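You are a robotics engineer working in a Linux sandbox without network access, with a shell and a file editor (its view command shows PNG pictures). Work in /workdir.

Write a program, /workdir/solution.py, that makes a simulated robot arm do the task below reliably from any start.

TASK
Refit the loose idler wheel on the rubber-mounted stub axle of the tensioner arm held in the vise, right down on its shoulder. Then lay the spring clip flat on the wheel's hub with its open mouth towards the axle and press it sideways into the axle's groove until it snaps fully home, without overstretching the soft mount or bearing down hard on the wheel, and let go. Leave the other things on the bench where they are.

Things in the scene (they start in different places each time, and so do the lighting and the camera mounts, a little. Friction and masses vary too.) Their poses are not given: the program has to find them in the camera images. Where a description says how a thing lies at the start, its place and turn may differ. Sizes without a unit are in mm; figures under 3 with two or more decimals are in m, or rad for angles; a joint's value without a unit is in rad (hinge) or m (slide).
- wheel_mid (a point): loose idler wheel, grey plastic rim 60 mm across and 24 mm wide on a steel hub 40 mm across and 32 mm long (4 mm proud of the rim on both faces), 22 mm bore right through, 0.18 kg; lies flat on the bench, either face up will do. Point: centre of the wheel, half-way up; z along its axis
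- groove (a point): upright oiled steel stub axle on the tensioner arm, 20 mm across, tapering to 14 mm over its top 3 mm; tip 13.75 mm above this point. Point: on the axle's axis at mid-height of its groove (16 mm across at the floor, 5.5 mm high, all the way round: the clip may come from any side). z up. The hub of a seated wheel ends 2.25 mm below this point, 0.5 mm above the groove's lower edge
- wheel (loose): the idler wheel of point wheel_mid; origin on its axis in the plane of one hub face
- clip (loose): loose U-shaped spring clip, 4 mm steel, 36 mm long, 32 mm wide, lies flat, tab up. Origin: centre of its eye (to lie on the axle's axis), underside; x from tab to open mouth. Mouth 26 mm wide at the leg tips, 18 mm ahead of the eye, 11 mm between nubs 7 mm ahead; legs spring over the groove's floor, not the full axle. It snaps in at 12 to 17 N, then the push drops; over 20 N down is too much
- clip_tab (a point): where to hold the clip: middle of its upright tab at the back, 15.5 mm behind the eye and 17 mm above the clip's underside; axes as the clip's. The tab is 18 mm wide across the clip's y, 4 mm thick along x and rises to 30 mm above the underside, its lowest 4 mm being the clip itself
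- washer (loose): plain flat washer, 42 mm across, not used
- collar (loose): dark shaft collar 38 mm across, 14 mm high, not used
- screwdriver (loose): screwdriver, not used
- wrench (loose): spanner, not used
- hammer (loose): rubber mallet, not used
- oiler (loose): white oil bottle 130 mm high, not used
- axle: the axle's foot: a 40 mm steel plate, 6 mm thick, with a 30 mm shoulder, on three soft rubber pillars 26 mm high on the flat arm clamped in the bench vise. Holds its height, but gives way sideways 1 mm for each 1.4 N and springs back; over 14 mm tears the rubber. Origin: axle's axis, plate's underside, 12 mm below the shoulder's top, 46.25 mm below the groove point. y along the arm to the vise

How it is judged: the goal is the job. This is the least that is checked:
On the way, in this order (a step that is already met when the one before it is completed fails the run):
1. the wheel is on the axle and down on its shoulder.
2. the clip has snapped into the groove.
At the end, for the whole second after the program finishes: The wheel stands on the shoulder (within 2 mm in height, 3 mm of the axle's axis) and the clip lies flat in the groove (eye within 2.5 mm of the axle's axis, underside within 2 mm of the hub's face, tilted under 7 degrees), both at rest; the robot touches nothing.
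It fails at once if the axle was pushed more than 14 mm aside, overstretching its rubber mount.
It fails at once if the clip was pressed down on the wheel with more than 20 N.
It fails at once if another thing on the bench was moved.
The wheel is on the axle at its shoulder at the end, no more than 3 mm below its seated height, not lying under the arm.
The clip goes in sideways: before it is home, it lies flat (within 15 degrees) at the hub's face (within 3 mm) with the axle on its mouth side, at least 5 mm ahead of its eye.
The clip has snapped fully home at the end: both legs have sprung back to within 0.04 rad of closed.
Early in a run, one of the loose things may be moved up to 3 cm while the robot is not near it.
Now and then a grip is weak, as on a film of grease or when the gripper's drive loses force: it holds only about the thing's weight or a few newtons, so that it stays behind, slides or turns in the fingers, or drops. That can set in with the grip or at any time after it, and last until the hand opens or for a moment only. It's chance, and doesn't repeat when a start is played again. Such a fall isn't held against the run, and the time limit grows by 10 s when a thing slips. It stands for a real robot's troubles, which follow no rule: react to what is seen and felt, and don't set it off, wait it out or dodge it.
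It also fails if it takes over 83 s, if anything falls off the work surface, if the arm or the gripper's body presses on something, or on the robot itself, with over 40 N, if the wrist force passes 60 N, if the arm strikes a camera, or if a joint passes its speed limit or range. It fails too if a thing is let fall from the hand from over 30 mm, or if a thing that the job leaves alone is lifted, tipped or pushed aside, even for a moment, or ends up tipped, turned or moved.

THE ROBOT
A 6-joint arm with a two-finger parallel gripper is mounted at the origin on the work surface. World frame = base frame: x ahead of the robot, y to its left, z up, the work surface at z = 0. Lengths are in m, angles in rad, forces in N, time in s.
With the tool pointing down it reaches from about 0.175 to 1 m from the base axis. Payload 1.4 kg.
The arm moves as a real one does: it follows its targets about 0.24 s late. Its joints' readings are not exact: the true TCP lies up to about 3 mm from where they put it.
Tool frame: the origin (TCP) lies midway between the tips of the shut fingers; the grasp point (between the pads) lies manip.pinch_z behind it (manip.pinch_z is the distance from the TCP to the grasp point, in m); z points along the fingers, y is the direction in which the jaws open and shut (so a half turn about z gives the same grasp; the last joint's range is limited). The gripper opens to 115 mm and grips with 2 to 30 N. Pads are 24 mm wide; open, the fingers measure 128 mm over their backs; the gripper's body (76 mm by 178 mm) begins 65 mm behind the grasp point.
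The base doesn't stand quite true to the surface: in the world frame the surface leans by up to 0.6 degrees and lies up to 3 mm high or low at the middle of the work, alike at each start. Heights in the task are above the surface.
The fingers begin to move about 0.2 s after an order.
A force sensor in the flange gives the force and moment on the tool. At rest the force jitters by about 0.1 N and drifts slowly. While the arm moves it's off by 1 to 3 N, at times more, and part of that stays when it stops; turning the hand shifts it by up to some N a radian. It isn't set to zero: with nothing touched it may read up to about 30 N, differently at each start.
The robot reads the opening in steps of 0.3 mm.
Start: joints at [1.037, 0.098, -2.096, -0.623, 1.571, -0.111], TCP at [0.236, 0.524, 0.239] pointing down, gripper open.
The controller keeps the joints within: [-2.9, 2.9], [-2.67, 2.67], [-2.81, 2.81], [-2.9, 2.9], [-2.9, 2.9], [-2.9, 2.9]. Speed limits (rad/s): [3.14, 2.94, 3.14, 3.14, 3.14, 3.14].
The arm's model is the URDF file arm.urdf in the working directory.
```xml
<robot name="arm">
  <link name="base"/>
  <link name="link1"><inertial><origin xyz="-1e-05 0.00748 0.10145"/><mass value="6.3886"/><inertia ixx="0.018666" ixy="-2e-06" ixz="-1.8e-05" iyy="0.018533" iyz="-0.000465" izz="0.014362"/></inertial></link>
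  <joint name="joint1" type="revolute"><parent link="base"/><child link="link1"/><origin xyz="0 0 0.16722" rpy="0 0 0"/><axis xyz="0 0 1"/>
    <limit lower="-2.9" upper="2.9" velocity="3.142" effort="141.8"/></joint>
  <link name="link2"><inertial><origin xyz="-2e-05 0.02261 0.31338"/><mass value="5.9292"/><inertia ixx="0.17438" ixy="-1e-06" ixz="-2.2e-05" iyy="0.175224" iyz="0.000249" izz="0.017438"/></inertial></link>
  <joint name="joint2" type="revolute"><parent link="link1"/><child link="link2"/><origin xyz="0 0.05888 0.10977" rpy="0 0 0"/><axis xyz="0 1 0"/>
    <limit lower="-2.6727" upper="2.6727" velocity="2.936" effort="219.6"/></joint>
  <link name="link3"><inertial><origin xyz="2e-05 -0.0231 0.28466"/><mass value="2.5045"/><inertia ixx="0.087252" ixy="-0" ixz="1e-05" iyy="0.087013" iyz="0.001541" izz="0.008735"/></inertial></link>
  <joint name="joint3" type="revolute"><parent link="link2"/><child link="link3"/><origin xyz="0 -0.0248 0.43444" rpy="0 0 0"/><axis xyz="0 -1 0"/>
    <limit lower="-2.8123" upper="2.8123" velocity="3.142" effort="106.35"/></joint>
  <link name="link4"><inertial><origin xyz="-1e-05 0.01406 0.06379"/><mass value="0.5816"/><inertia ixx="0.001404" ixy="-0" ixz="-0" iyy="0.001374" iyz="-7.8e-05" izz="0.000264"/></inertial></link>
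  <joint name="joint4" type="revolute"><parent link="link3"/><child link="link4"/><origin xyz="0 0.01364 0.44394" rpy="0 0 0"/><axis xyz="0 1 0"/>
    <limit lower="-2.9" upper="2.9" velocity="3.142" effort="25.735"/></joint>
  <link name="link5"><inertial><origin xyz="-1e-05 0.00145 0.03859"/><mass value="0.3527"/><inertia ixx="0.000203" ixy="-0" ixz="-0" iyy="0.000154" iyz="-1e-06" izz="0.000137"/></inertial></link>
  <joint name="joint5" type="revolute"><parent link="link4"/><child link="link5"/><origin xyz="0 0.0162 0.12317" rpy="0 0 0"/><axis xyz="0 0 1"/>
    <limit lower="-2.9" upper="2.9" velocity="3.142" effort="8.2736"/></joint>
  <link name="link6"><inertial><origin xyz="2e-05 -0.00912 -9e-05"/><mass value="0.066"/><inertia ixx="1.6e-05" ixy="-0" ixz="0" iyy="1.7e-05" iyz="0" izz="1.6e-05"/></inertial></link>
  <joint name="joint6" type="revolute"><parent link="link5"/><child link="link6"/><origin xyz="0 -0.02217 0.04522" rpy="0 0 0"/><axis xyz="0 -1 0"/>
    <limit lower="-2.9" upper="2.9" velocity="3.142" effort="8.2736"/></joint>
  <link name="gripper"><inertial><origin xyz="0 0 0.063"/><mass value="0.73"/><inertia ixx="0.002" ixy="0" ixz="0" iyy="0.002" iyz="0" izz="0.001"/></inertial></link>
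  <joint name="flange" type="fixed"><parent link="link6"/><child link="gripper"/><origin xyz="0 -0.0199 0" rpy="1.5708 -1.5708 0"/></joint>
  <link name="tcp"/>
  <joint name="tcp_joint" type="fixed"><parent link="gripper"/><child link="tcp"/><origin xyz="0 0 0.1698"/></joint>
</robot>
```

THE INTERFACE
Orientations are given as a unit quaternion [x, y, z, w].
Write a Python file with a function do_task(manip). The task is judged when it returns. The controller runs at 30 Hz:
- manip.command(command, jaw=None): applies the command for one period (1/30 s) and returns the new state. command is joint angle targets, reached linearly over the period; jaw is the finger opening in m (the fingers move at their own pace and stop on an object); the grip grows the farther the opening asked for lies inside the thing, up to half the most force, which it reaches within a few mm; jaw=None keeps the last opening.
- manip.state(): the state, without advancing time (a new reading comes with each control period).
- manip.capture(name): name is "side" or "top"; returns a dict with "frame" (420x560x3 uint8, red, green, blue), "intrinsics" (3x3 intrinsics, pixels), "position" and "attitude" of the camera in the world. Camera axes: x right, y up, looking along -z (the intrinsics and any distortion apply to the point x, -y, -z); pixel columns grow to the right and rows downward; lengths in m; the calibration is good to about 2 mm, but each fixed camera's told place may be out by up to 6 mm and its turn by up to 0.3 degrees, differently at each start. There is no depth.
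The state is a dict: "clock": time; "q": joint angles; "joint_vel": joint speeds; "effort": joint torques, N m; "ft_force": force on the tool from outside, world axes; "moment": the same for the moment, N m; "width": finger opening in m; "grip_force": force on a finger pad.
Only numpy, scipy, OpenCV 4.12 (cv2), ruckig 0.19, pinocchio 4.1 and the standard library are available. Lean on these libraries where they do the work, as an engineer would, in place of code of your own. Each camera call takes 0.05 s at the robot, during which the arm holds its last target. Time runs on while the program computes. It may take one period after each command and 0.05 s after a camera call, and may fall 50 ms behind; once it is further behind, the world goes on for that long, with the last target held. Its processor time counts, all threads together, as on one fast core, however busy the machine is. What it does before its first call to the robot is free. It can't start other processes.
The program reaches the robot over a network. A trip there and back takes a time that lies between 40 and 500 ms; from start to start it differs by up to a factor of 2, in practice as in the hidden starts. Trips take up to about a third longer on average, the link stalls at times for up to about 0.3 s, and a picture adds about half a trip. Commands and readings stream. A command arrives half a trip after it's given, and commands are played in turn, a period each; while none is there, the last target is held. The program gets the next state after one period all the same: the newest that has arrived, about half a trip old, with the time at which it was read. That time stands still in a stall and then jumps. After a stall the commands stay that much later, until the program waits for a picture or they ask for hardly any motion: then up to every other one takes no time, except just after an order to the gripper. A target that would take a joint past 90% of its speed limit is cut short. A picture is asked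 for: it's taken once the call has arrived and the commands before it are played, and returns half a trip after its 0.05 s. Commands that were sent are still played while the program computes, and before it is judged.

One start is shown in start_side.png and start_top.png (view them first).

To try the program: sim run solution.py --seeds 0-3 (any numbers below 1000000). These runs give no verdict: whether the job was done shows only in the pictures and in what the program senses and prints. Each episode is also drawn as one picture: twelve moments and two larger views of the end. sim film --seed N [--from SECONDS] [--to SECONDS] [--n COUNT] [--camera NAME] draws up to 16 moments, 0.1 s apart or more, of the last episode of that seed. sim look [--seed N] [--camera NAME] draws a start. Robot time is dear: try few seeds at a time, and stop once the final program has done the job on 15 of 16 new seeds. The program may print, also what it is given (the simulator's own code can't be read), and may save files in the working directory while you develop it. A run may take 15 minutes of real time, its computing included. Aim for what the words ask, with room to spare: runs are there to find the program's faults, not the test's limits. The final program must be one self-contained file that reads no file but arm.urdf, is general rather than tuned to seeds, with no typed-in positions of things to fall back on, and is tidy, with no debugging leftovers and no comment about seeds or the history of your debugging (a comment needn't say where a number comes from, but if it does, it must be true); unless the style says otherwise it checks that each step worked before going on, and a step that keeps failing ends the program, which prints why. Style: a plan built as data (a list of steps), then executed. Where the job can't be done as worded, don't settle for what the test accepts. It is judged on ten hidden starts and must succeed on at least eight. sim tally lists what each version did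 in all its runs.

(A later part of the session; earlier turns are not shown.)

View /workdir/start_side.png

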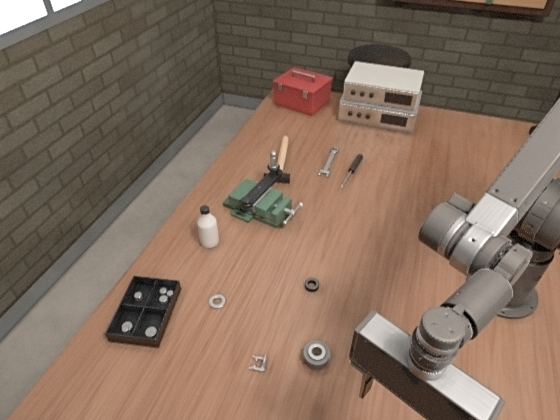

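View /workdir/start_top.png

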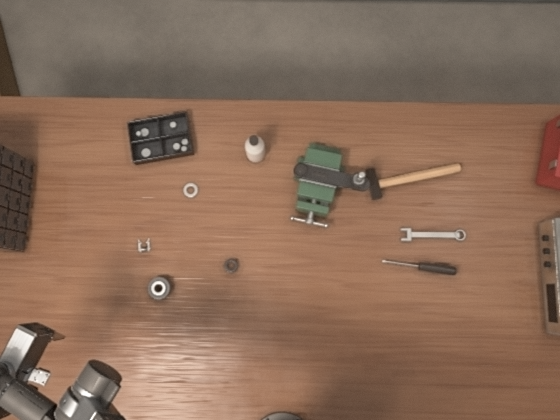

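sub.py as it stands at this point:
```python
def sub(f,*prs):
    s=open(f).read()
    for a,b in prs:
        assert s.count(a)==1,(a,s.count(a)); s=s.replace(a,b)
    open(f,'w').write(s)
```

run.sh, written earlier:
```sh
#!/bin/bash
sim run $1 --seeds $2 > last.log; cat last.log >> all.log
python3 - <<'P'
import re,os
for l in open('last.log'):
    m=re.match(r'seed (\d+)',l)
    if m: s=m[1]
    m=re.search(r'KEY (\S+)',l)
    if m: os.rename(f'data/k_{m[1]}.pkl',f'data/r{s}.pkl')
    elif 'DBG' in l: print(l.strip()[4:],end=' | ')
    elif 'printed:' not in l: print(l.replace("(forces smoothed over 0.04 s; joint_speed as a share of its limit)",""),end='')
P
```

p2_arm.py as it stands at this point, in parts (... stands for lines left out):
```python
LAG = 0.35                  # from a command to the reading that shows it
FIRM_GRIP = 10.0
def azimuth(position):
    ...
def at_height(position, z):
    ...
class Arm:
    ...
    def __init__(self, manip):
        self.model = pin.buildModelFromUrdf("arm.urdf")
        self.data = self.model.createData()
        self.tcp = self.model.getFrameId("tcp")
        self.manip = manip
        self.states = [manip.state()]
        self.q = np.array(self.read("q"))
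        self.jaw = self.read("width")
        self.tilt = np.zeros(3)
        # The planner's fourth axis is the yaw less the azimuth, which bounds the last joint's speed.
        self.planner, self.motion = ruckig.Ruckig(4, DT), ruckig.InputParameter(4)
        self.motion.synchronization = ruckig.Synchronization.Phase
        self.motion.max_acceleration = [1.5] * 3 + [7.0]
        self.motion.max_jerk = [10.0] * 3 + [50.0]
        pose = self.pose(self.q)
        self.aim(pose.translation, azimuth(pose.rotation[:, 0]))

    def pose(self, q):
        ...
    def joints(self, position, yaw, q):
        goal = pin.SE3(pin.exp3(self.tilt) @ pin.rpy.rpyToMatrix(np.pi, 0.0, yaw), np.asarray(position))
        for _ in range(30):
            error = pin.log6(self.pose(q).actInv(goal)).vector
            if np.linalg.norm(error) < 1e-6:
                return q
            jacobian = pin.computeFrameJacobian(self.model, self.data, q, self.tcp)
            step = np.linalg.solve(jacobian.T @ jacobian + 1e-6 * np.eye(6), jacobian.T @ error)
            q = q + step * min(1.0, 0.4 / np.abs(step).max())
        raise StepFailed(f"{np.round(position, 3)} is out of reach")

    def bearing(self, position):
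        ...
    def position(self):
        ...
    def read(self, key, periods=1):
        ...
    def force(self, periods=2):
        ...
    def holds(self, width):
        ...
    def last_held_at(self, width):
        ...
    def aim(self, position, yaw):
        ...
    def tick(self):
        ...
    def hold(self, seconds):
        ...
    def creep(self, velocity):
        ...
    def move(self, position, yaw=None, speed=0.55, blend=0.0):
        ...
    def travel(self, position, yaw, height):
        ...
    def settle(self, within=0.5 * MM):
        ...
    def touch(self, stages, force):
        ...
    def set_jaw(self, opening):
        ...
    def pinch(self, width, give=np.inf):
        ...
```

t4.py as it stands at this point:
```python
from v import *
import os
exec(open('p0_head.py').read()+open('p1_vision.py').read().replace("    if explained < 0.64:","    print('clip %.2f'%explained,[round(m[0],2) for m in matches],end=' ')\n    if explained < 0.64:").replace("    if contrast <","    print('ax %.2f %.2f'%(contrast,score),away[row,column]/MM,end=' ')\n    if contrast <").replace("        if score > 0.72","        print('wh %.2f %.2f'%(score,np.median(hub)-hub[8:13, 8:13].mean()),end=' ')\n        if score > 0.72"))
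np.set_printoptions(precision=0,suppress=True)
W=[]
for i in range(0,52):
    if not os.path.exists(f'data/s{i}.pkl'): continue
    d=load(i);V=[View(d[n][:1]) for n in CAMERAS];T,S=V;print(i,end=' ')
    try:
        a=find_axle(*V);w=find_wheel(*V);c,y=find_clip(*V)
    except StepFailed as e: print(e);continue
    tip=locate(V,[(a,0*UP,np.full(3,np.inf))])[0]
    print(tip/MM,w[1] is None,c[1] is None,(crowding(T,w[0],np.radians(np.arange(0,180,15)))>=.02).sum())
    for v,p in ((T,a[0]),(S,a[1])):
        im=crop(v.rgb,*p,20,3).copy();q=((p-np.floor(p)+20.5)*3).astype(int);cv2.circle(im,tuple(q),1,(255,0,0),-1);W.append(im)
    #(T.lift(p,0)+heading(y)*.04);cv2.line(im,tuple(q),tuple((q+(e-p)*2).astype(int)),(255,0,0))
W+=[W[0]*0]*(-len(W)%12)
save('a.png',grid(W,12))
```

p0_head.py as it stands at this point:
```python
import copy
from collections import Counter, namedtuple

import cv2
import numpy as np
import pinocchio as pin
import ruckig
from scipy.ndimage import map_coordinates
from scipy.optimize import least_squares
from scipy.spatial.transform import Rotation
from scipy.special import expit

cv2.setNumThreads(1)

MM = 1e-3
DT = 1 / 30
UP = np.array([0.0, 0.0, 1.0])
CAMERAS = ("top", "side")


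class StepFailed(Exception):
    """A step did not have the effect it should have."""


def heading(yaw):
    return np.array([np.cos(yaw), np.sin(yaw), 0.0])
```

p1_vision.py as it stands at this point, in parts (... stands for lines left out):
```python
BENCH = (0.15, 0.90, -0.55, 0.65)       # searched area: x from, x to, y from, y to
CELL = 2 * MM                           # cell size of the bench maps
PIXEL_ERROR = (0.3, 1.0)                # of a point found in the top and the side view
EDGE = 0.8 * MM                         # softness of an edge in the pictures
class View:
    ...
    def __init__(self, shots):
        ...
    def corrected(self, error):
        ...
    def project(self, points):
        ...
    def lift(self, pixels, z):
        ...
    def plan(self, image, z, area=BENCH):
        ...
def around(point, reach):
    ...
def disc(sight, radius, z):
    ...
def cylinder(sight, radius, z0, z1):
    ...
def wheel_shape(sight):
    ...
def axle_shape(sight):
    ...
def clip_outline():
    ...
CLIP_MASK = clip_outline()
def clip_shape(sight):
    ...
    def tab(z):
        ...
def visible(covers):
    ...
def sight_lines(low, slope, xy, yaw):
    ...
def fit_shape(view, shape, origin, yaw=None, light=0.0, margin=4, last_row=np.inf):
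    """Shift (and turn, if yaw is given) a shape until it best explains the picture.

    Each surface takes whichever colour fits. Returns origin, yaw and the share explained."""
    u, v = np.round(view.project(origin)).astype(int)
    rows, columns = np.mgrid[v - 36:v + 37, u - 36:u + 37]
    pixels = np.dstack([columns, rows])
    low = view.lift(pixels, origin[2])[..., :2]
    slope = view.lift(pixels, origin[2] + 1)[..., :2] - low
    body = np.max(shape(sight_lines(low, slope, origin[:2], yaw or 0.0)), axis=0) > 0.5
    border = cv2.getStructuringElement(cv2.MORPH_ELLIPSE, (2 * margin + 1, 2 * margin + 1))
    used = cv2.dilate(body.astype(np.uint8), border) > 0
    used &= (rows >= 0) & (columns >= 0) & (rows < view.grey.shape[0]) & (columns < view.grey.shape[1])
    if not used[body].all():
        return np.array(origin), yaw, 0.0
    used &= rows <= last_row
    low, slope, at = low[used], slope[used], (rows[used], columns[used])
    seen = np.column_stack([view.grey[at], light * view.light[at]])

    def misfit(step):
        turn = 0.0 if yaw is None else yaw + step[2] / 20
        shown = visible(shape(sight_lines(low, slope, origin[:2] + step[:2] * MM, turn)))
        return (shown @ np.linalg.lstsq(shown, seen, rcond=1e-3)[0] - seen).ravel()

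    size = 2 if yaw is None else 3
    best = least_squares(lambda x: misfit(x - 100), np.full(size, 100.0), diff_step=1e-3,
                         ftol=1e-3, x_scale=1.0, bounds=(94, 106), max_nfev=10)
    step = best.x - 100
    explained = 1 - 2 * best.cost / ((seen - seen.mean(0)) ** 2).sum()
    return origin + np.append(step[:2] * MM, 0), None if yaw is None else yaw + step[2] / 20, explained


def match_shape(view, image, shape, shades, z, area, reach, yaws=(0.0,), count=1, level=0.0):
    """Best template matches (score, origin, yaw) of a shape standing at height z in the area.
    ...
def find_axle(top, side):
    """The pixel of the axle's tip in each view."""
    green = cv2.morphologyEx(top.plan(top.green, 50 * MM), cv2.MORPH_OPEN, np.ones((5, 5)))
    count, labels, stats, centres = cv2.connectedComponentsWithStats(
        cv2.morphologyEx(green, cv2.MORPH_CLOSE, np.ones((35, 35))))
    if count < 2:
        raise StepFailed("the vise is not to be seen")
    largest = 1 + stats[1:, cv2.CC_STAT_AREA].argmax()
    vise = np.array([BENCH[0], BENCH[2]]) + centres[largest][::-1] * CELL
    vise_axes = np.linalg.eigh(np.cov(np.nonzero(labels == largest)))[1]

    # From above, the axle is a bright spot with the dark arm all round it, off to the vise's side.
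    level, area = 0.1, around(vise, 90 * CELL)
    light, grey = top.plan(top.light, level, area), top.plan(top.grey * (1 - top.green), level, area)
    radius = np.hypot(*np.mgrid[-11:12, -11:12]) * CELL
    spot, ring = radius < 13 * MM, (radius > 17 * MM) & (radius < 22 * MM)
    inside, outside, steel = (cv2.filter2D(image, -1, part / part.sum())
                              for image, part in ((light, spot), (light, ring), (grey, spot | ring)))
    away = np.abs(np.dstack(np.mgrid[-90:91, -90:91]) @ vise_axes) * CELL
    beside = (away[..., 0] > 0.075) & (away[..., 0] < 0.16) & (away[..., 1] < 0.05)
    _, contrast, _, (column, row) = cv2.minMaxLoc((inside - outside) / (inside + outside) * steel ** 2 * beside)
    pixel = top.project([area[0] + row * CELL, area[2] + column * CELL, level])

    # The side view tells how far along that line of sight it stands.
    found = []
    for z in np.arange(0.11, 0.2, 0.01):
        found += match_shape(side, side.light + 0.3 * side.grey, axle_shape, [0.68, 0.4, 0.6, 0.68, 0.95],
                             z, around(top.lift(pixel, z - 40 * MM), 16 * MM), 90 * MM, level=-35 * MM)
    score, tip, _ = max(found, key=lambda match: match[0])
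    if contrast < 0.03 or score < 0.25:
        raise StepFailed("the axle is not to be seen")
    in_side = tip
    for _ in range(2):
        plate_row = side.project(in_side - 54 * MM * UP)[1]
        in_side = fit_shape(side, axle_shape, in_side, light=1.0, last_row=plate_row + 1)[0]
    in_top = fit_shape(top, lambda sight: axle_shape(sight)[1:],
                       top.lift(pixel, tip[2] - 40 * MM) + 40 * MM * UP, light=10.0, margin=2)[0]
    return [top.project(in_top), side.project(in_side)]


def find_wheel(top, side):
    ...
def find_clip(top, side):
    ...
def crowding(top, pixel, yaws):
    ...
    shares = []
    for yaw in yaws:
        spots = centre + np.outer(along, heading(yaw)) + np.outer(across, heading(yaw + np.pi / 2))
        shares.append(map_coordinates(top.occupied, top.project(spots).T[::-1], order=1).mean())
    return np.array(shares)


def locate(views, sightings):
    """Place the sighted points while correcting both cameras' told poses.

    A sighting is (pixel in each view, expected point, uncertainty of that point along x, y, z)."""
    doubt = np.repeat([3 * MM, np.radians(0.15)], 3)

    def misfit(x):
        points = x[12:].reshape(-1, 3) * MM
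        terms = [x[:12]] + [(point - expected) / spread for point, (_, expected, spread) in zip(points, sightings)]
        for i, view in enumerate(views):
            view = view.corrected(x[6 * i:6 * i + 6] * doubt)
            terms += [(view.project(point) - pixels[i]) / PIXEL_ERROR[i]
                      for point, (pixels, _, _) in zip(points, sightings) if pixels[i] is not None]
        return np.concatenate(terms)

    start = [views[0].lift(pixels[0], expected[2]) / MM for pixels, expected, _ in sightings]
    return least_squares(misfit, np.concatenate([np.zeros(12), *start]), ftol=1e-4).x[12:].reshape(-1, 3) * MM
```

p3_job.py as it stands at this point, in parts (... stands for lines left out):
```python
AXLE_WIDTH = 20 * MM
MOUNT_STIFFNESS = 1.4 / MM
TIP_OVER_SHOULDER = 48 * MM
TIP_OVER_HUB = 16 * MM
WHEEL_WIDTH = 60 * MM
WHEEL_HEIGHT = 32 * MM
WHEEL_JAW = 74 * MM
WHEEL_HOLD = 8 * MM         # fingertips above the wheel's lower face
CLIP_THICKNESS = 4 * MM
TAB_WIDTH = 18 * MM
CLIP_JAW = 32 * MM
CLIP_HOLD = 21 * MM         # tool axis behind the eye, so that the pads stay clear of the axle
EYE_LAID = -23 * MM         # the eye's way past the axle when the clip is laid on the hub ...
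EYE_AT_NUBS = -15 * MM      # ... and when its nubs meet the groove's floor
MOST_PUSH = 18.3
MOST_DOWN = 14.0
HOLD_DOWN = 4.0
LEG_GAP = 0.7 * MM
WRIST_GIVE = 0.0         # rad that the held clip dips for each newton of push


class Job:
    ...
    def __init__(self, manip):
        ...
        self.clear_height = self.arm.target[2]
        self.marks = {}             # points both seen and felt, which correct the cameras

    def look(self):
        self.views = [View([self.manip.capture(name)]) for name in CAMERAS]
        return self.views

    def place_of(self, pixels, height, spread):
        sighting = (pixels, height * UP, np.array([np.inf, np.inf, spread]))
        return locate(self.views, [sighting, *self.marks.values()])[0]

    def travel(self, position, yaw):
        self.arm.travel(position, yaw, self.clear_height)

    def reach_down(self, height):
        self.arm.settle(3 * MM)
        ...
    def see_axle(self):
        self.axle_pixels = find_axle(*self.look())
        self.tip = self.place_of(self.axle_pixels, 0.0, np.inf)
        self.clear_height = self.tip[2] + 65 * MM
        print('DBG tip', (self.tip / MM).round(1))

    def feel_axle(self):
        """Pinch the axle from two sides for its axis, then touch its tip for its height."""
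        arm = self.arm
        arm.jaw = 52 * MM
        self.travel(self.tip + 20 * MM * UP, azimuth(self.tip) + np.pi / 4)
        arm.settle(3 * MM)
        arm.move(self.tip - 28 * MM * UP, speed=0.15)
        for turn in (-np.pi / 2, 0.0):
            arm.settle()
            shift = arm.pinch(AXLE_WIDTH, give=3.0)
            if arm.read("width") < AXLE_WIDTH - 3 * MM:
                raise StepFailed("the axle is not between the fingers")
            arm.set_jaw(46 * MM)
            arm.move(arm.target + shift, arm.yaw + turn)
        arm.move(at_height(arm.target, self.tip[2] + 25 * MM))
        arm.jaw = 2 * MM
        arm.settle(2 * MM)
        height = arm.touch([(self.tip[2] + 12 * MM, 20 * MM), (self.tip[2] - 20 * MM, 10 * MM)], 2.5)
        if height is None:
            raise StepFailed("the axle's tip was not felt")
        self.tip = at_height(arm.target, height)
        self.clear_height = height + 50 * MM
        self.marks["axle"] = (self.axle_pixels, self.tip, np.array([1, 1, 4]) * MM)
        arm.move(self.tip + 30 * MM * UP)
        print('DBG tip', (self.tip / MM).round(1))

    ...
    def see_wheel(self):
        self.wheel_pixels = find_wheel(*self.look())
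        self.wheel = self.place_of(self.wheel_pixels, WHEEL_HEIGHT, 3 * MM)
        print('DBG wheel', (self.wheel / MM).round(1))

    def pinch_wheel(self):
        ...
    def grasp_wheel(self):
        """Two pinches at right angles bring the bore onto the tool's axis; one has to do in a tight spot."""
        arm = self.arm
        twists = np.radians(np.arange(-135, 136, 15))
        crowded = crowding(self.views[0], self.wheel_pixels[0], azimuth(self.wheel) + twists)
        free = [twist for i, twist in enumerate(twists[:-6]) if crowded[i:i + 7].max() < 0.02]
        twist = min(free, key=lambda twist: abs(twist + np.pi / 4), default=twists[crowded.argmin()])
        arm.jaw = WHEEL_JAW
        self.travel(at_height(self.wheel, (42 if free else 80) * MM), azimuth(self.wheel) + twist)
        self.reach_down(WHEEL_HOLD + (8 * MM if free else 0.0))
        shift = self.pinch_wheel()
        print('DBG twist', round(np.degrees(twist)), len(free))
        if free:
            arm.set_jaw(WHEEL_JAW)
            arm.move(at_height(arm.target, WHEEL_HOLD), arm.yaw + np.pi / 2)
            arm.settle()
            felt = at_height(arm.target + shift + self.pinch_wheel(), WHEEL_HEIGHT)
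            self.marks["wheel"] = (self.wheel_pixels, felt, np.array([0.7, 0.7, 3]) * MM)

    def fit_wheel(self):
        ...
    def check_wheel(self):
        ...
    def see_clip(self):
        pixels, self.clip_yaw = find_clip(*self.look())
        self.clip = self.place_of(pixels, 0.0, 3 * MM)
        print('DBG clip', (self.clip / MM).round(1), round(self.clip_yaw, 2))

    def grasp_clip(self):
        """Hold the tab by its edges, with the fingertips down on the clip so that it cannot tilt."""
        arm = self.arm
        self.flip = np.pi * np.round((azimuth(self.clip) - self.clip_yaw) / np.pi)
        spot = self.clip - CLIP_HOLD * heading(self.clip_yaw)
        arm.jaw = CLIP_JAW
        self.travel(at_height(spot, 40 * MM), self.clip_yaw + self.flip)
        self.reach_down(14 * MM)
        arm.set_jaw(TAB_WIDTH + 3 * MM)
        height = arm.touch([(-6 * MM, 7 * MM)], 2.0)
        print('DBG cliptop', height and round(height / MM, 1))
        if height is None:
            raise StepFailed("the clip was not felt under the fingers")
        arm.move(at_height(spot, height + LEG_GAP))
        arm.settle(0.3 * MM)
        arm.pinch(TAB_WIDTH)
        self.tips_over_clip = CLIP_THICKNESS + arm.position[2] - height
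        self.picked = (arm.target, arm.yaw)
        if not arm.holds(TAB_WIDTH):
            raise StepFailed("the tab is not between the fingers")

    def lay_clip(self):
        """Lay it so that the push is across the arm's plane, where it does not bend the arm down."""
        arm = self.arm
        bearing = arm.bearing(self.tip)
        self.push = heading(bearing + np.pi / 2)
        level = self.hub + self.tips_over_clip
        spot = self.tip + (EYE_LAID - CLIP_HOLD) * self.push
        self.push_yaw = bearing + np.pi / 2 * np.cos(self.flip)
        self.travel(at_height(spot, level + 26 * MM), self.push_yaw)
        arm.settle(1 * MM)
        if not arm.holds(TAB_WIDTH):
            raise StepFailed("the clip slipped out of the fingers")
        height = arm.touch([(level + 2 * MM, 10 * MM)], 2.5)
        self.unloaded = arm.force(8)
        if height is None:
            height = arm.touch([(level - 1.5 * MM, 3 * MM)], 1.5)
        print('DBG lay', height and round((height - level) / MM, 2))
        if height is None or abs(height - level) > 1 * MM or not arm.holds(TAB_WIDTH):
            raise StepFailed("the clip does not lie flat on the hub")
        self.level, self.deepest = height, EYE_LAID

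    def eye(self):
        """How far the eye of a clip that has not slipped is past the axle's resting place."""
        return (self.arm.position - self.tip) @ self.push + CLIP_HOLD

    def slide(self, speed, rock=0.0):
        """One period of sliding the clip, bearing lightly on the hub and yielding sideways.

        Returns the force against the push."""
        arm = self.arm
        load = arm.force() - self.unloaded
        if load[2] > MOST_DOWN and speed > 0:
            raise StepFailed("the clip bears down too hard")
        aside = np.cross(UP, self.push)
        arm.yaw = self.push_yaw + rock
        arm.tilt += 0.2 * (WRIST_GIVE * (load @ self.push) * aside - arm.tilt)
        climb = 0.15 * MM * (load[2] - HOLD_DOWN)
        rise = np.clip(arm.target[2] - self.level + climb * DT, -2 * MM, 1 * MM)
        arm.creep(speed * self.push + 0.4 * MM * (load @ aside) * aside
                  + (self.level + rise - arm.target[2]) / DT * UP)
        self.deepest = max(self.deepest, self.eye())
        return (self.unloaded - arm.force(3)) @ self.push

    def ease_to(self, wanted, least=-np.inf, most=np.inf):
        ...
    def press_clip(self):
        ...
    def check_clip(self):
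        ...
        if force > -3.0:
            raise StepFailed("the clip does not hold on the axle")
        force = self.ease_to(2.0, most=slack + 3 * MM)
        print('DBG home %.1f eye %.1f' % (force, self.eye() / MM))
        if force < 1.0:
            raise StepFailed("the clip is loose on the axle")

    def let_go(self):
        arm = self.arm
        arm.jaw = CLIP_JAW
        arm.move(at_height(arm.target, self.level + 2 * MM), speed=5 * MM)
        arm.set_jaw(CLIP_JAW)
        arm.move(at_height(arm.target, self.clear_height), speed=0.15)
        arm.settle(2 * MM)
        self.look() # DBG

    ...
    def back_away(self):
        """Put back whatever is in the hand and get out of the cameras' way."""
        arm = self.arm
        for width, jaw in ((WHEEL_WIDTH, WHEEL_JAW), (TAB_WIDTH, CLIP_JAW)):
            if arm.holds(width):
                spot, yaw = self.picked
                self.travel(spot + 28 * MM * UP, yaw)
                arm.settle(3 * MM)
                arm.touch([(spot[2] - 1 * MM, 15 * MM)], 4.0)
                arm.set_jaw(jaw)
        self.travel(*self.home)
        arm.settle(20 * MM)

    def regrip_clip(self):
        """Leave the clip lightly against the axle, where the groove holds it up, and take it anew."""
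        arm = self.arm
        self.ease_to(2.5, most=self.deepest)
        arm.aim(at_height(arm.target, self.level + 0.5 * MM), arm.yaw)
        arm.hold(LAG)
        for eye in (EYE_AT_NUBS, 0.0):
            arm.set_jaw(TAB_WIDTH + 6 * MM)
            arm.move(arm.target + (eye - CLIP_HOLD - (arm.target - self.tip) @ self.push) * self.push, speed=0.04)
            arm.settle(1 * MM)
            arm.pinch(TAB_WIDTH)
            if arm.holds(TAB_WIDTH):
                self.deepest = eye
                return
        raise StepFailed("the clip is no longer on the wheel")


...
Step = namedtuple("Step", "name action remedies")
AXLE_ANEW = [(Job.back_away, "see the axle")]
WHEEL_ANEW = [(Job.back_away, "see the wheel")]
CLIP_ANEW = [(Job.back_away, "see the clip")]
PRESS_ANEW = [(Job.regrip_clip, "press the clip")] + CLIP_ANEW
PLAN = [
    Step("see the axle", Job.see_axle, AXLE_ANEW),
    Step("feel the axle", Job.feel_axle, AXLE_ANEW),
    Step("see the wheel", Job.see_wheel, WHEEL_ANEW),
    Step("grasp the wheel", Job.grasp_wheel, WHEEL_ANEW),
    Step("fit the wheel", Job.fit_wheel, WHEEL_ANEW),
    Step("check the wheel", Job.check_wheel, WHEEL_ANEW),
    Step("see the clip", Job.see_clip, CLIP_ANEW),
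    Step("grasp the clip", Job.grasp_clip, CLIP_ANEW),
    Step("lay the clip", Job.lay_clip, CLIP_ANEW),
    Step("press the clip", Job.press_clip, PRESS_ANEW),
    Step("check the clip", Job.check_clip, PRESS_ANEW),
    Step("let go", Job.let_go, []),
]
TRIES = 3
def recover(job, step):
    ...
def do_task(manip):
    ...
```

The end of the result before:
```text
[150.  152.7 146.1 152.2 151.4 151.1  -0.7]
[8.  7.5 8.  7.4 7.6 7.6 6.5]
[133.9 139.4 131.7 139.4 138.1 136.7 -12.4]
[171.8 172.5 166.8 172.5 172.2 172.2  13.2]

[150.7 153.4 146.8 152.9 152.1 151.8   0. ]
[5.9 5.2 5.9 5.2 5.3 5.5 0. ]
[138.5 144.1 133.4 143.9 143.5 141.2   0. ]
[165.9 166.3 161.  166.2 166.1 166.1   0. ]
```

```bash
cd /workdir; python3 - <<'E'
from sub import sub
sub('p2_arm.py',
("pin.exp3(self.tilt) @ ",""),("        self.tilt = np.zeros(3)\n",""))
sub('p0_head.py',("from collections import Counter, namedtuple\n","from collections import Counter, namedtuple\nfrom contextlib import suppress\n"),
("import copy\n",'''"""Refit an idler wheel on a soft-mounted stub axle and secure it with a spring clip.

The cameras find the parts to within a centimetre. The fingers then feel where the axle and the
wheel really are, which also corrects the cameras well enough to pick up the small clip. All
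fitting is done by force. PLAN, at the end, lists the steps and what to do when one fails.
"""
import copy
'''))
sub('p1_vision.py',("""    in_side = tip
    for _ in range(2):
        plate_row = side.project(in_side - 54 * MM * UP)[1]
        in_side = fit_shape(side, axle_shape, in_side, light=1.0, last_row=plate_row + 1)[0]
""","""    plate_row = side.project(tip - 54 * MM * UP)[1]
    in_side = fit_shape(side, axle_shape, tip, light=1.0, last_row=plate_row + 1)[0]
"""),
("""    size = 2 if yaw is None else 3
    best = least_squares(lambda x: misfit(x - 100), np.full(size, 100.0), diff_step=1e-3,
                         ftol=1e-3, x_scale=1.0, bounds=(94, 106), max_nfev=10)
    step = best.x - 100
""","""    best = least_squares(misfit, np.zeros(2 if yaw is None else 3), lambda x: approx_fprime(x, misfit, 0.1),
                         bounds=(-6, 6), ftol=1e-3, max_nfev=10)
    step = best.x
"""))
sub('p0_head.py',("import least_squares","import approx_fprime, least_squares"))
s=open('p3_job.py').read()
a=s.index("MOST_PUSH =");b=s.index("\n\nclass Job")
s=s[:a]+'''LEG_GAP = 0.7 * MM          # fingertips above the clip's legs, which must stay free to spring
HOLD_DOWN = 3.5             # keeps the clip flat on the hub
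MOST_DOWN = 14.0
LEAST_SNAP = 7.0
MOST_PUSH = 17.5            # stretches the mount by 12.5 mm
ROCK_ANGLE = 0.06           # rocking the clip takes most of the friction out of the push
ROCK_RATE = 2 * np.pi * 1.5
'''+s[b:]
a=s.index("    def slide(");b=s.index("    def let_go")
s=s[:a]+'''    def push_force(self):
        return (self.unloaded - self.arm.force(3)) @ self.push

    def slide(self, speed, rock=0.0):
        """One period of sliding the clip, bearing lightly on the hub and yielding sideways."""
        arm = self.arm
        load = arm.force() - self.unloaded
        aside = np.cross(UP, self.push)
        height = np.clip(arm.target[2] + 0.15 * MM * (load[2] - HOLD_DOWN) * DT,
                         self.level - 1.5 * MM, self.level + 1 * MM)
        arm.aim(at_height(arm.target, height), self.push_yaw + rock)
        arm.creep(speed * self.push + 0.4 * MM * (load @ aside) * aside)
        self.deepest = max(self.deepest, self.eye())

    def ease_to(self, wanted, least=EYE_LAID, most=np.inf):
        """Slide until the push is about the wanted one or the eye reaches a bound; returns the push."""
        for _ in range(round(5 / DT)):
            short = wanted - self.push_force()
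            if abs(short) < 1.5 or (self.eye() > most if short > 0 else self.eye() < least):
                break
            self.slide(np.sign(short) * np.clip(1.2 * abs(short), 4, 10) * MM)
        self.arm.hold(LAG)
        return self.push_force()

    def press_clip(self):
        """Push and rock, ever slower as the mount stretches, until the force drops."""
        if self.eye() > EYE_AT_NUBS / 2:
            return                  # a new grip found it already past the nubs
        force = peak = phase = 0.0
        while peak < LEAST_SNAP or force > peak - 3.5:
            if force > MOST_PUSH:
                raise StepFailed("the clip does not snap in within what the mount can take")
            if self.arm.force()[2] - self.unloaded[2] > MOST_DOWN:
                raise StepFailed("the clip bears down too hard")
            if self.eye() - peak / MOUNT_STIFFNESS > (-8 if peak < LEAST_SNAP else -2) * MM:
                raise StepFailed("the clip slides in the fingers")
            phase += ROCK_RATE * DT
            self.slide(np.interp(force, [4, 9, 14], [9, 3, 1.5]) * MM,
                       np.interp(force, [2, 6], [0, ROCK_ANGLE]) * np.sin(phase))
            force = self.push_force()
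            peak = max(peak, force)
        print('DBG push %.1f %.1f eye %.1f' % (peak, force, self.eye() / MM))
        self.slide(0.0)
        self.arm.hold(LAG)

    def check_clip(self):
        """A clip that is home takes the axle along both ways, with little play."""
        slack = self.eye() - self.push_force() / MOUNT_STIFFNESS
        if self.ease_to(-4.5, least=slack - 4 * MM) > -3.0:
            raise StepFailed("the clip does not hold on the axle")
        print('DBG tug %.1f eye %.1f slack %.1f' % (self.push_force(), self.eye() / MM, slack / MM))
        if self.ease_to(2.0, most=slack + 2 * MM) < 0.5:
            raise StepFailed("the clip is loose on the axle")
        print('DBG home %.1f eye %.1f' % (self.push_force(), self.eye() / MM))

'''+s[b:]
open('p3_job.py','w').write(s)
sub('p3_job.py',
("""    def place_of(self, pixels, height, spread):
        sighting = (pixels, height * UP, np.array([np.inf, np.inf, spread]))
        return locate(self.views, [sighting, *self.marks.values()])[0]
""","""    def place_of(self, pixels, height):
        return locate(self.views, [on_bench(pixels, height), *self.marks.values()])[0]
"""),
("""        self.axle_pixels = find_axle(*self.look())
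        self.tip = self.place_of(self.axle_pixels, 0.0, np.inf)
""","""        \"\"\"The parts on the bench serve as a reference for the axle's height.\"\"\"
        self.axle_pixels = find_axle(*self.look())
        sightings = [(self.axle_pixels, np.zeros(3), np.full(3, np.inf))]
        with suppress(StepFailed):
            sightings.append(on_bench(find_wheel(*self.views), WHEEL_HEIGHT))
            sightings.append(on_bench(find_clip(*self.views)[0], 0.0))
        self.tip = locate(self.views, sightings)[0]
"""),
("WHEEL_HEIGHT, 3 * MM)\n        print","WHEEL_HEIGHT)\n        print"),("self.place_of(pixels, 0.0, 3 * MM)","self.place_of(pixels, 0.0)"),
("(self.tip[2] - 20 * MM, 10 * MM)","(self.tip[2] - 28 * MM, 10 * MM)"),
("spot + 28 * MM * UP","spot + 32 * MM * UP"),
("with the fingertips down on the clip so that it cannot tilt","with the fingertips just over the clip, whose top is felt first"),
("level - 1.5 * MM, 3 * MM)], 1.5)","level - 1.8 * MM, 3 * MM)], 1.5)"),
("abs(height - level) > 1 * MM","abs(height - level) > 1.2 * MM"),
("self.ease_to(2.5, most=self.deepest)","self.ease_to(2.0, most=self.deepest)"))
sub('p1_vision.py',("def locate(",'''def on_bench(pixels, height):
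    """The sighting of a point that may be anywhere at a height above the bench."""
    return pixels, height * UP, np.array([np.inf, np.inf, 3 * MM])


def locate('''))
E
cat > mk.sh <<'E'
cat p0_head.py p1_vision.py p2_arm.py p3_job.py logwrap.py > exp.py
cat p0_head.py p1_vision.py p2_arm.py p3_job.py | grep -v DBG > solution.py
E
sh mk.sh; OMP_NUM_THREADS=1 python3 t4.py | grep -c '\] \['; sed -n '/--- job/,$p' solution.py; ./run.sh exp.py 12-17 | grep -v drawn
```

```text
51
# ---------------------------------------------------------------- job

AXLE_WIDTH = 20 * MM
MOUNT_STIFFNESS = 1.4 / MM
TIP_OVER_SHOULDER = 48 * MM
TIP_OVER_HUB = 16 * MM
WHEEL_WIDTH = 60 * MM
WHEEL_HEIGHT = 32 * MM
WHEEL_JAW = 74 * MM
WHEEL_HOLD = 8 * MM         # fingertips above the wheel's lower face
CLIP_THICKNESS = 4 * MM
TAB_WIDTH = 18 * MM
CLIP_JAW = 32 * MM
CLIP_HOLD = 21 * MM         # tool axis behind the eye, so that the pads stay clear of the axle
EYE_LAID = -23 * MM         # the eye's way past the axle when the clip is laid on the hub ...
EYE_AT_NUBS = -15 * MM      # ... and when its nubs meet the groove's floor
LEG_GAP = 0.7 * MM          # fingertips above the clip's legs, which must stay free to spring
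HOLD_DOWN = 3.5             # keeps the clip flat on the hub
MOST_DOWN = 14.0
LEAST_SNAP = 7.0
MOST_PUSH = 17.5            # stretches the mount by 12.5 mm
ROCK_ANGLE = 0.06           # rocking the clip takes most of the friction out of the push
ROCK_RATE = 2 * np.pi * 1.5


class Job:
    """The steps of the job and what they have found out so far."""

    def __init__(self, manip):
        self.manip = manip
        self.arm = Arm(manip)
        self.home = (self.arm.target, self.arm.yaw)
        self.clear_height = self.arm.target[2]
        self.marks = {}             # points both seen and felt, which correct the cameras

    def look(self):
        self.views = [View([self.manip.capture(name)]) for name in CAMERAS]
        return self.views

    def place_of(self, pixels, height):
        return locate(self.views, [on_bench(pixels, height), *self.marks.values()])[0]

    def travel(self, position, yaw):
        self.arm.travel(position, yaw, self.clear_height)

    def reach_down(self, height):
        self.arm.settle(3 * MM)
        if self.arm.touch([(height, 20 * MM)], 4.0) is not None:
            raise StepFailed("a finger came down on something")
        self.arm.settle()

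    # The axle

    def see_axle(self):
        """The parts on the bench serve as a reference for the axle's height."""
        self.axle_pixels = find_axle(*self.look())
        sightings = [(self.axle_pixels, np.zeros(3), np.full(3, np.inf))]
        with suppress(StepFailed):
            sightings.append(on_bench(find_wheel(*self.views), WHEEL_HEIGHT))
            sightings.append(on_bench(find_clip(*self.views)[0], 0.0))
        self.tip = locate(self.views, sightings)[0]
        self.clear_height = self.tip[2] + 65 * MM

    def feel_axle(self):
        """Pinch the axle from two sides for its axis, then touch its tip for its height."""
        arm = self.arm
        arm.jaw = 52 * MM
        self.travel(self.tip + 20 * MM * UP, azimuth(self.tip) + np.pi / 4)
        arm.settle(3 * MM)
        arm.move(self.tip - 28 * MM * UP, speed=0.15)
        for turn in (-np.pi / 2, 0.0):
            arm.settle()
            shift = arm.pinch(AXLE_WIDTH, give=3.0)
            if arm.read("width") < AXLE_WIDTH - 3 * MM:
                raise StepFailed("the axle is not between the fingers")
            arm.set_jaw(46 * MM)
            arm.move(arm.target + shift, arm.yaw + turn)
        arm.move(at_height(arm.target, self.tip[2] + 25 * MM))
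        arm.jaw = 2 * MM
        arm.settle(2 * MM)
        height = arm.touch([(self.tip[2] + 12 * MM, 20 * MM), (self.tip[2] - 28 * MM, 10 * MM)], 2.5)
        if height is None:
            raise StepFailed("the axle's tip was not felt")
        self.tip = at_height(arm.target, height)
        self.clear_height = height + 50 * MM
        self.marks["axle"] = (self.axle_pixels, self.tip, np.array([1, 1, 4]) * MM)
        arm.move(self.tip + 30 * MM * UP)

    # The wheel

    def see_wheel(self):
        self.wheel_pixels = find_wheel(*self.look())
        self.wheel = self.place_of(self.wheel_pixels, WHEEL_HEIGHT)

    def pinch_wheel(self):
        shift = self.arm.pinch(WHEEL_WIDTH)
        self.picked = (self.arm.target, self.arm.yaw)
        if not self.arm.holds(WHEEL_WIDTH):
            self.arm.set_jaw(WHEEL_JAW)
            raise StepFailed("the wheel is not between the fingers")
        return shift

    def grasp_wheel(self):
        """Two pinches at right angles bring the bore onto the tool's axis; one has to do in a tight spot."""
        arm = self.arm
        twists = np.radians(np.arange(-135, 136, 15))
        crowded = crowding(self.views[0], self.wheel_pixels[0], azimuth(self.wheel) + twists)
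        free = [twist for i, twist in enumerate(twists[:-6]) if crowded[i:i + 7].max() < 0.02]
        twist = min(free, key=lambda twist: abs(twist + np.pi / 4), default=twists[crowded.argmin()])
        arm.jaw = WHEEL_JAW
        self.travel(at_height(self.wheel, (42 if free else 80) * MM), azimuth(self.wheel) + twist)
        self.reach_down(WHEEL_HOLD + (8 * MM if free else 0.0))
        shift = self.pinch_wheel()
        if free:
            arm.set_jaw(WHEEL_JAW)
            arm.move(at_height(arm.target, WHEEL_HOLD), arm.yaw + np.pi / 2)
            arm.settle()
            felt = at_height(arm.target + shift + self.pinch_wheel(), WHEEL_HEIGHT)
            self.marks["wheel"] = (self.wheel_pixels, felt, np.array([0.7, 0.7, 3]) * MM)

    def fit_wheel(self):
        arm = self.arm
        self.travel(self.tip + 32 * MM * UP, azimuth(self.tip) + np.pi / 4)
        arm.settle(1 * MM)
        if np.linalg.norm((arm.last_held_at(WHEEL_WIDTH) - self.tip)[:2]) > 10 * MM:
            raise StepFailed("the wheel slipped out of the fingers on the way")
        seat = self.tip[2] - TIP_OVER_SHOULDER + WHEEL_HOLD
        height = arm.touch([(seat + 4 * MM, 20 * MM), (seat - 7 * MM, 8 * MM)], 5.0)
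        if height is not None and height > seat + 22 * MM:
            raise StepFailed("the wheel does not slide onto the axle")
        arm.set_jaw(WHEEL_JAW)

    def check_wheel(self):
        """Press on the hub either side of the axle: its height tells whether the wheel is seated."""
        arm = self.arm
        seated = self.tip[2] - TIP_OVER_HUB
        arm.move(at_height(self.tip, seated + 7 * MM))
        arm.set_jaw(28 * MM)
        self.hub = arm.touch([(seated - 4 * MM, 8 * MM)], 2.5)
        if self.hub is None or abs(self.hub - seated) > 1 * MM:
            raise StepFailed("the wheel is not down on the shoulder")
        arm.move(self.tip + 30 * MM * UP, speed=0.2)

    # The clip

    def see_clip(self):
        pixels, self.clip_yaw = find_clip(*self.look())
        self.clip = self.place_of(pixels, 0.0)

    def grasp_clip(self):
        """Hold the tab by its edges, with the fingertips just over the clip, whose top is felt first."""
        arm = self.arm
        self.flip = np.pi * np.round((azimuth(self.clip) - self.clip_yaw) / np.pi)
        spot = self.clip - CLIP_HOLD * heading(self.clip_yaw)
        arm.jaw = CLIP_JAW
        self.travel(at_height(spot, 40 * MM), self.clip_yaw + self.flip)
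        self.reach_down(14 * MM)
        arm.set_jaw(TAB_WIDTH + 3 * MM)
        height = arm.touch([(-6 * MM, 7 * MM)], 2.0)
        if height is None:
            raise StepFailed("the clip was not felt under the fingers")
        arm.move(at_height(spot, height + LEG_GAP))
        arm.settle(0.3 * MM)
        arm.pinch(TAB_WIDTH)
        self.tips_over_clip = CLIP_THICKNESS + arm.position[2] - height
        self.picked = (arm.target, arm.yaw)
        if not arm.holds(TAB_WIDTH):
            raise StepFailed("the tab is not between the fingers")

    def lay_clip(self):
        """Lay it so that the push is across the arm's plane, where it does not bend the arm down."""
        arm = self.arm
        bearing = arm.bearing(self.tip)
        self.push = heading(bearing + np.pi / 2)
        level = self.hub + self.tips_over_clip
        spot = self.tip + (EYE_LAID - CLIP_HOLD) * self.push
        self.push_yaw = bearing + np.pi / 2 * np.cos(self.flip)
        self.travel(at_height(spot, level + 26 * MM), self.push_yaw)
        arm.settle(1 * MM)
        if not arm.holds(TAB_WIDTH):
            raise StepFailed("the clip slipped out of the fingers")
        height = arm.touch([(level + 2 * MM, 10 * MM)], 2.5)
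        self.unloaded = arm.force(8)
        if height is None:
            height = arm.touch([(level - 1.8 * MM, 3 * MM)], 1.5)
        if height is None or abs(height - level) > 1.2 * MM or not arm.holds(TAB_WIDTH):
            raise StepFailed("the clip does not lie flat on the hub")
        self.level, self.deepest = height, EYE_LAID

    def eye(self):
        """How far the eye of a clip that has not slipped is past the axle's resting place."""
        return (self.arm.position - self.tip) @ self.push + CLIP_HOLD

    def push_force(self):
        return (self.unloaded - self.arm.force(3)) @ self.push

    def slide(self, speed, rock=0.0):
        """One period of sliding the clip, bearing lightly on the hub and yielding sideways."""
        arm = self.arm
        load = arm.force() - self.unloaded
        aside = np.cross(UP, self.push)
        height = np.clip(arm.target[2] + 0.15 * MM * (load[2] - HOLD_DOWN) * DT,
                         self.level - 1.5 * MM, self.level + 1 * MM)
        arm.aim(at_height(arm.target, height), self.push_yaw + rock)
        arm.creep(speed * self.push + 0.4 * MM * (load @ aside) * aside)
        self.deepest = max(self.deepest, self.eye())

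    def ease_to(self, wanted, least=EYE_LAID, most=np.inf):
        """Slide until the push is about the wanted one or the eye reaches a bound; returns the push."""
        for _ in range(round(5 / DT)):
            short = wanted - self.push_force()
            if abs(short) < 1.5 or (self.eye() > most if short > 0 else self.eye() < least):
                break
            self.slide(np.sign(short) * np.clip(1.2 * abs(short), 4, 10) * MM)
        self.arm.hold(LAG)
        return self.push_force()

    def press_clip(self):
        """Push and rock, ever slower as the mount stretches, until the force drops."""
        if self.eye() > EYE_AT_NUBS / 2:
            return                  # a new grip found it already past the nubs
        force = peak = phase = 0.0
        while peak < LEAST_SNAP or force > peak - 3.5:
            if force > MOST_PUSH:
                raise StepFailed("the clip does not snap in within what the mount can take")
            if self.arm.force()[2] - self.unloaded[2] > MOST_DOWN:
                raise StepFailed("the clip bears down too hard")
            if self.eye() - peak / MOUNT_STIFFNESS > (-8 if peak < LEAST_SNAP else -2) * MM:
                raise StepFailed("the clip slides in the fingers")
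            phase += ROCK_RATE * DT
            self.slide(np.interp(force, [4, 9, 14], [9, 3, 1.5]) * MM,
                       np.interp(force, [2, 6], [0, ROCK_ANGLE]) * np.sin(phase))
            force = self.push_force()
            peak = max(peak, force)
        self.slide(0.0)
        self.arm.hold(LAG)

    def check_clip(self):
        """A clip that is home takes the axle along both ways, with little play."""
        slack = self.eye() - self.push_force() / MOUNT_STIFFNESS
        if self.ease_to(-4.5, least=slack - 4 * MM) > -3.0:
            raise StepFailed("the clip does not hold on the axle")
        if self.ease_to(2.0, most=slack + 2 * MM) < 0.5:
            raise StepFailed("the clip is loose on the axle")

    def let_go(self):
        arm = self.arm
        arm.jaw = CLIP_JAW
        arm.move(at_height(arm.target, self.level + 2 * MM), speed=5 * MM)
        arm.set_jaw(CLIP_JAW)
        arm.move(at_height(arm.target, self.clear_height), speed=0.15)
        arm.settle(2 * MM)

    # Recoveries

    def back_away(self):
        """Put back whatever is in the hand and get out of the cameras' way."""
        arm = self.arm
        for width, jaw in ((WHEEL_WIDTH, WHEEL_JAW), (TAB_WIDTH, CLIP_JAW)):
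            if arm.holds(width):
                spot, yaw = self.picked
                self.travel(spot + 32 * MM * UP, yaw)
                arm.settle(3 * MM)
                arm.touch([(spot[2] - 1 * MM, 15 * MM)], 4.0)
                arm.set_jaw(jaw)
        self.travel(*self.home)
        arm.settle(20 * MM)

    def regrip_clip(self):
        """Leave the clip lightly against the axle, where the groove holds it up, and take it anew."""
        arm = self.arm
        self.ease_to(2.0, most=self.deepest)
        arm.aim(at_height(arm.target, self.level + 0.5 * MM), arm.yaw)
        arm.hold(LAG)
        for eye in (EYE_AT_NUBS, 0.0):
            arm.set_jaw(TAB_WIDTH + 6 * MM)
            arm.move(arm.target + (eye - CLIP_HOLD - (arm.target - self.tip) @ self.push) * self.push, speed=0.04)
            arm.settle(1 * MM)
            arm.pinch(TAB_WIDTH)
            if arm.holds(TAB_WIDTH):
                self.deepest = eye
                return
        raise StepFailed("the clip is no longer on the wheel")


# When a step fails, its remedies are tried in turn; the first that works names the step to go on from.
Step = namedtuple("Step", "name action remedies")

AXLE_ANEW = [(Job.back_away, "see the axle")]
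WHEEL_ANEW = [(Job.back_away, "see the wheel")]
CLIP_ANEW = [(Job.back_away, "see the clip")]
PRESS_ANEW = [(Job.regrip_clip, "press the clip")] + CLIP_ANEW

PLAN = [
    Step("see the axle", Job.see_axle, AXLE_ANEW),
    Step("feel the axle", Job.feel_axle, AXLE_ANEW),
    Step("see the wheel", Job.see_wheel, WHEEL_ANEW),
    Step("grasp the wheel", Job.grasp_wheel, WHEEL_ANEW),
    Step("fit the wheel", Job.fit_wheel, WHEEL_ANEW),
    Step("check the wheel", Job.check_wheel, WHEEL_ANEW),
    Step("see the clip", Job.see_clip, CLIP_ANEW),
    Step("grasp the clip", Job.grasp_clip, CLIP_ANEW),
    Step("lay the clip", Job.lay_clip, CLIP_ANEW),
    Step("press the clip", Job.press_clip, PRESS_ANEW),
    Step("check the clip", Job.check_clip, PRESS_ANEW),
    Step("let go", Job.let_go, []),
]
TRIES = 3


def recover(job, step):
    """The name of the step to go on from, or None if no remedy works."""
    for remedy, name in step.remedies:
        try:
            remedy(job)
            return name
        except StepFailed as failure:
            print(f"  {remedy.__name__} did not help: {failure}")
    return None


def do_task(manip):
    job = Job(manip)
    names = [step.name for step in PLAN]
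    failures = Counter()
    index = 0
    while index < len(PLAN):
        step = PLAN[index]
        try:
            step.action(job)
            index += 1
        except StepFailed as failure:
            print(f"Could not {step.name}: {failure}")
            failures[step.name] += 1
            resume_at = recover(job, step)
            if resume_at is None or failures[step.name] == TRIES:
                print(f"Giving up, the job is not done: {failure}")
                return
            index = names.index(resume_at)
    print("The wheel is seated and the clip is home.")
seed 12: ran (57.86 s, 0.46 s of it while the program computed)
  peaks : {'wrist_N': 13.29, 'joint_speed': 0.6}
see the axle 0.0 | tip [505.9 -56.  156.3] | feel the axle 0.0 | pinch -3.5 -2.1 w 21.2 g 1.7 | pinch -0.5 -0.3 w 19.8 g 15.0 | tip [507.8 -59.4 154.2] | see the wheel 12.9 | wheel [566.8 357.6  31.4] | grasp the wheel 12.9 | pinch -1.1 0.0 w 60.3 g 15.0 | twist -45 13 | pinch 0.0 -0.3 w 58.8 g 15.0 | fit the wheel 20.9 | seat -1.9 | check the wheel 28.5 | hub -0.03 | see the clip 31.4 | clip [451.8 181.6   0. ] 2.27 | grasp the clip 31.4 | cliptop 4.0 | pinch 0.2 -0.0 w 17.8 g 15.0 | lay the clip 39.7 | lay -0.29 | press the clip 46.0 | push 13.4 6.8 eye 2.1 | check the clip 52.0 | tug -5.4 eye -3.6 slack 0.9 | home 2.6 eye 2.5 | let go 54.9 |     The wheel is seated and the clip is home.
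seed 13: ran (58.48 s, 0.37 s of it while the program computed)
  peaks : {'wrist_N': 12.35, 'joint_speed': 0.6}
see the axle 0.0 | tip [ 567.8 -214.4  150.1] | feel the axle 0.0 | pinch -3.2 -2.4 w 21.5 g 1.8 | pinch -0.8 -0.6 w 19.8 g 15.0 | tip [ 568.4 -218.1  152.8] | see the wheel 12.6 | wheel [568.4 348.7  31.9] | grasp the wheel 12.6 | pinch 0.8 -0.2 w 59.4 g 15.0 | twist -45 13 | pinch -0.8 -0.2 w 60.3 g 15.0 | fit the wheel 20.6 | seat -1.8 | check the wheel 29.1 | hub -0.04 | see the clip 32.0 | clip [6.148e+02 2.517e+02 1.000e-01] -0.1 | grasp the clip 32.0 | cliptop 5.1 | pinch -0.5 0.0 w 17.8 g 15.0 | lay the clip 40.0 | lay -0.29 | press the clip 46.9 | push 12.1 6.4 eye 1.2 | check the clip 52.4 | tug -4.1 eye -3.2 slack -0.0 | home 1.4 eye 0.7 | let go 55.6 |     The wheel is seated and the clip is home.
seed 14: stopped at 93.01 s: out of time (93.01 s, 0.67 s of it while the program computed)
  peaks : {'wrist_N': 9.34, 'joint_speed': 0.6}
see the axle 0.0 | tip [ 582.8 -148.9  157.2] | feel the axle 0.0 | pinch -0.5 -1.4 w 19.8 g 15.0 | pinch -4.2 -1.9 w 23.8 g 1.5 | tip [ 579.2 -151.8  154.5] | see the wheel 12.8 | wheel [557.1 136.9  31.3] | grasp the wheel 12.8 | pinch -0.2 0.2 w 60.0 g 15.0 | twist -45 13 | pinch -1.6 -0.0 w 59.4 g 15.0 | fit the wheel 20.3 | seat -0.1 | check the wheel 27.5 | hub -0.03 | see the clip 30.3 | clip [6.277e+02 3.017e+02 6.000e-01] 1.56 | grasp the clip 30.3 | cliptop 5.4 | pinch 0.0 0.1 w 17.8 g 15.0 | lay the clip 39.0 | lay None |     Could not lay the clip: the clip does not lie flat on the hub
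see the clip 54.7 | clip [630.1 302.6   0.7] 1.55 | grasp the clip 54.7 | cliptop 5.5 | pinch 0.0 0.1 w 17.8 g 15.0 | lay the clip 62.7 | lay None |     Could not lay the clip: the clip does not lie flat on the hub
see the clip 78.4 | clip [633.2 303.5   1.1] 1.49 | grasp the clip 78.4 | cliptop 5.5 | pinch 0.0 -0.1 w 17.8 g 15.0 | lay the clip 87.4 | seed 15: ran (55.22 s, 0.37 s of it while the program computed)
  peaks : {'wrist_N': 12.28, 'joint_speed': 0.6}
see the axle 0.0 | tip [637.6 -12.9 154.3] | feel the axle 0.0 | pinch -1.1 -0.7 w 19.8 g 15.0 | pinch -0.3 -0.5 w 19.8 g 15.0 | tip [638.2 -14.1 155.2] | see the wheel 12.2 | wheel [571.6 319.3  32. ] | grasp the wheel 12.2 | pinch 2.1 -0.5 w 60.0 g 15.0 | twist -45 13 | pinch -2.1 0.1 w 59.4 g 15.0 | fit the wheel 19.8 | seat -1.6 | check the wheel 27.3 | hub -0.01 | see the clip 30.3 | clip [5.289e+02 2.549e+02 1.000e-01] 1.52 | grasp the clip 30.3 | cliptop 4.8 | pinch 0.0 -0.3 w 17.8 g 15.0 | lay the clip 37.7 | lay -0.5 | press the clip 44.3 | push 12.1 8.5 eye -0.2 | check the clip 49.4 | tug -5.2 eye -4.4 slack -0.1 | home 2.0 eye 1.5 | let go 52.2 |     The wheel is seated and the clip is home.
seed 16: ran (57.46 s, 0.44 s of it while the program computed)
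  peaks : {'wrist_N': 12.11, 'joint_speed': 0.6}
see the axle 0.0 | tip [ 628.6 -115.8  160.8] | feel the axle 0.0 | pinch 1.1 0.8 w 19.5 g 15.0 | pinch 6.1 1.9 w 27.6 g 1.4 | tip [ 633.3 -111.1  155.8] | see the wheel 13.1 | wheel [576.7 176.5  31.4] | grasp the wheel 13.1 | pinch -0.1 -0.2 w 59.1 g 15.0 | twist -45 13 | pinch -1.9 0.1 w 60.3 g 15.0 | fit the wheel 20.7 | seat -0.5 | check the wheel 28.0 | hub -0.02 | see the clip 30.9 | clip [527.4 260.8  -0. ] 2.08 | grasp the clip 30.9 | cliptop 4.8 | pinch 0.2 0.1 w 17.8 g 15.0 | lay the clip 39.3 | lay -0.38 | press the clip 46.3 | push 12.2 6.5 eye -0.4 | check the clip 51.3 | tug -4.0 eye -4.0 slack -0.6 | home 1.7 eye 0.1 | let go 54.6 |     The wheel is seated and the clip is home.
seed 17: ran (60.47 s, 0.27 s of it while the program computed)
  peaks : {'wrist_N': 12.21, 'joint_speed': 0.61}
see the axle 0.0 | tip [ 464.7 -224.4  160.5] | feel the axle 0.0 | pinch -9.4 -2.0 w 35.6 g 1.3 | pinch 4.9 2.4 w 25.5 g 1.6 | tip [ 472.9 -231.8  151.1] | see the wheel 13.3 | wheel [526.5 394.8  30.4] | grasp the wheel 13.3 | pinch -0.9 -0.1 w 60.3 g 15.0 | twist -45 13 | pinch -0.4 -0.3 w 59.4 g 15.0 | fit the wheel 21.6 | seat -2.1 | check the wheel 29.8 | hub -0.04 | see the clip 32.7 | clip [616.8 236.5  -0.8] 5.42 | grasp the clip 32.7 | cliptop 5.0 | pinch 0.0 -0.0 w 17.8 g 15.0 | lay the clip 41.7 | lay -0.29 | press the clip 49.2 | push 12.2 5.3 eye 1.5 | check the clip 54.4 | tug -3.9 eye -3.3 slack 0.2 | home 1.2 eye 0.8 | let go 57.5 |     The wheel is seated and the clip is home.
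6 run
```

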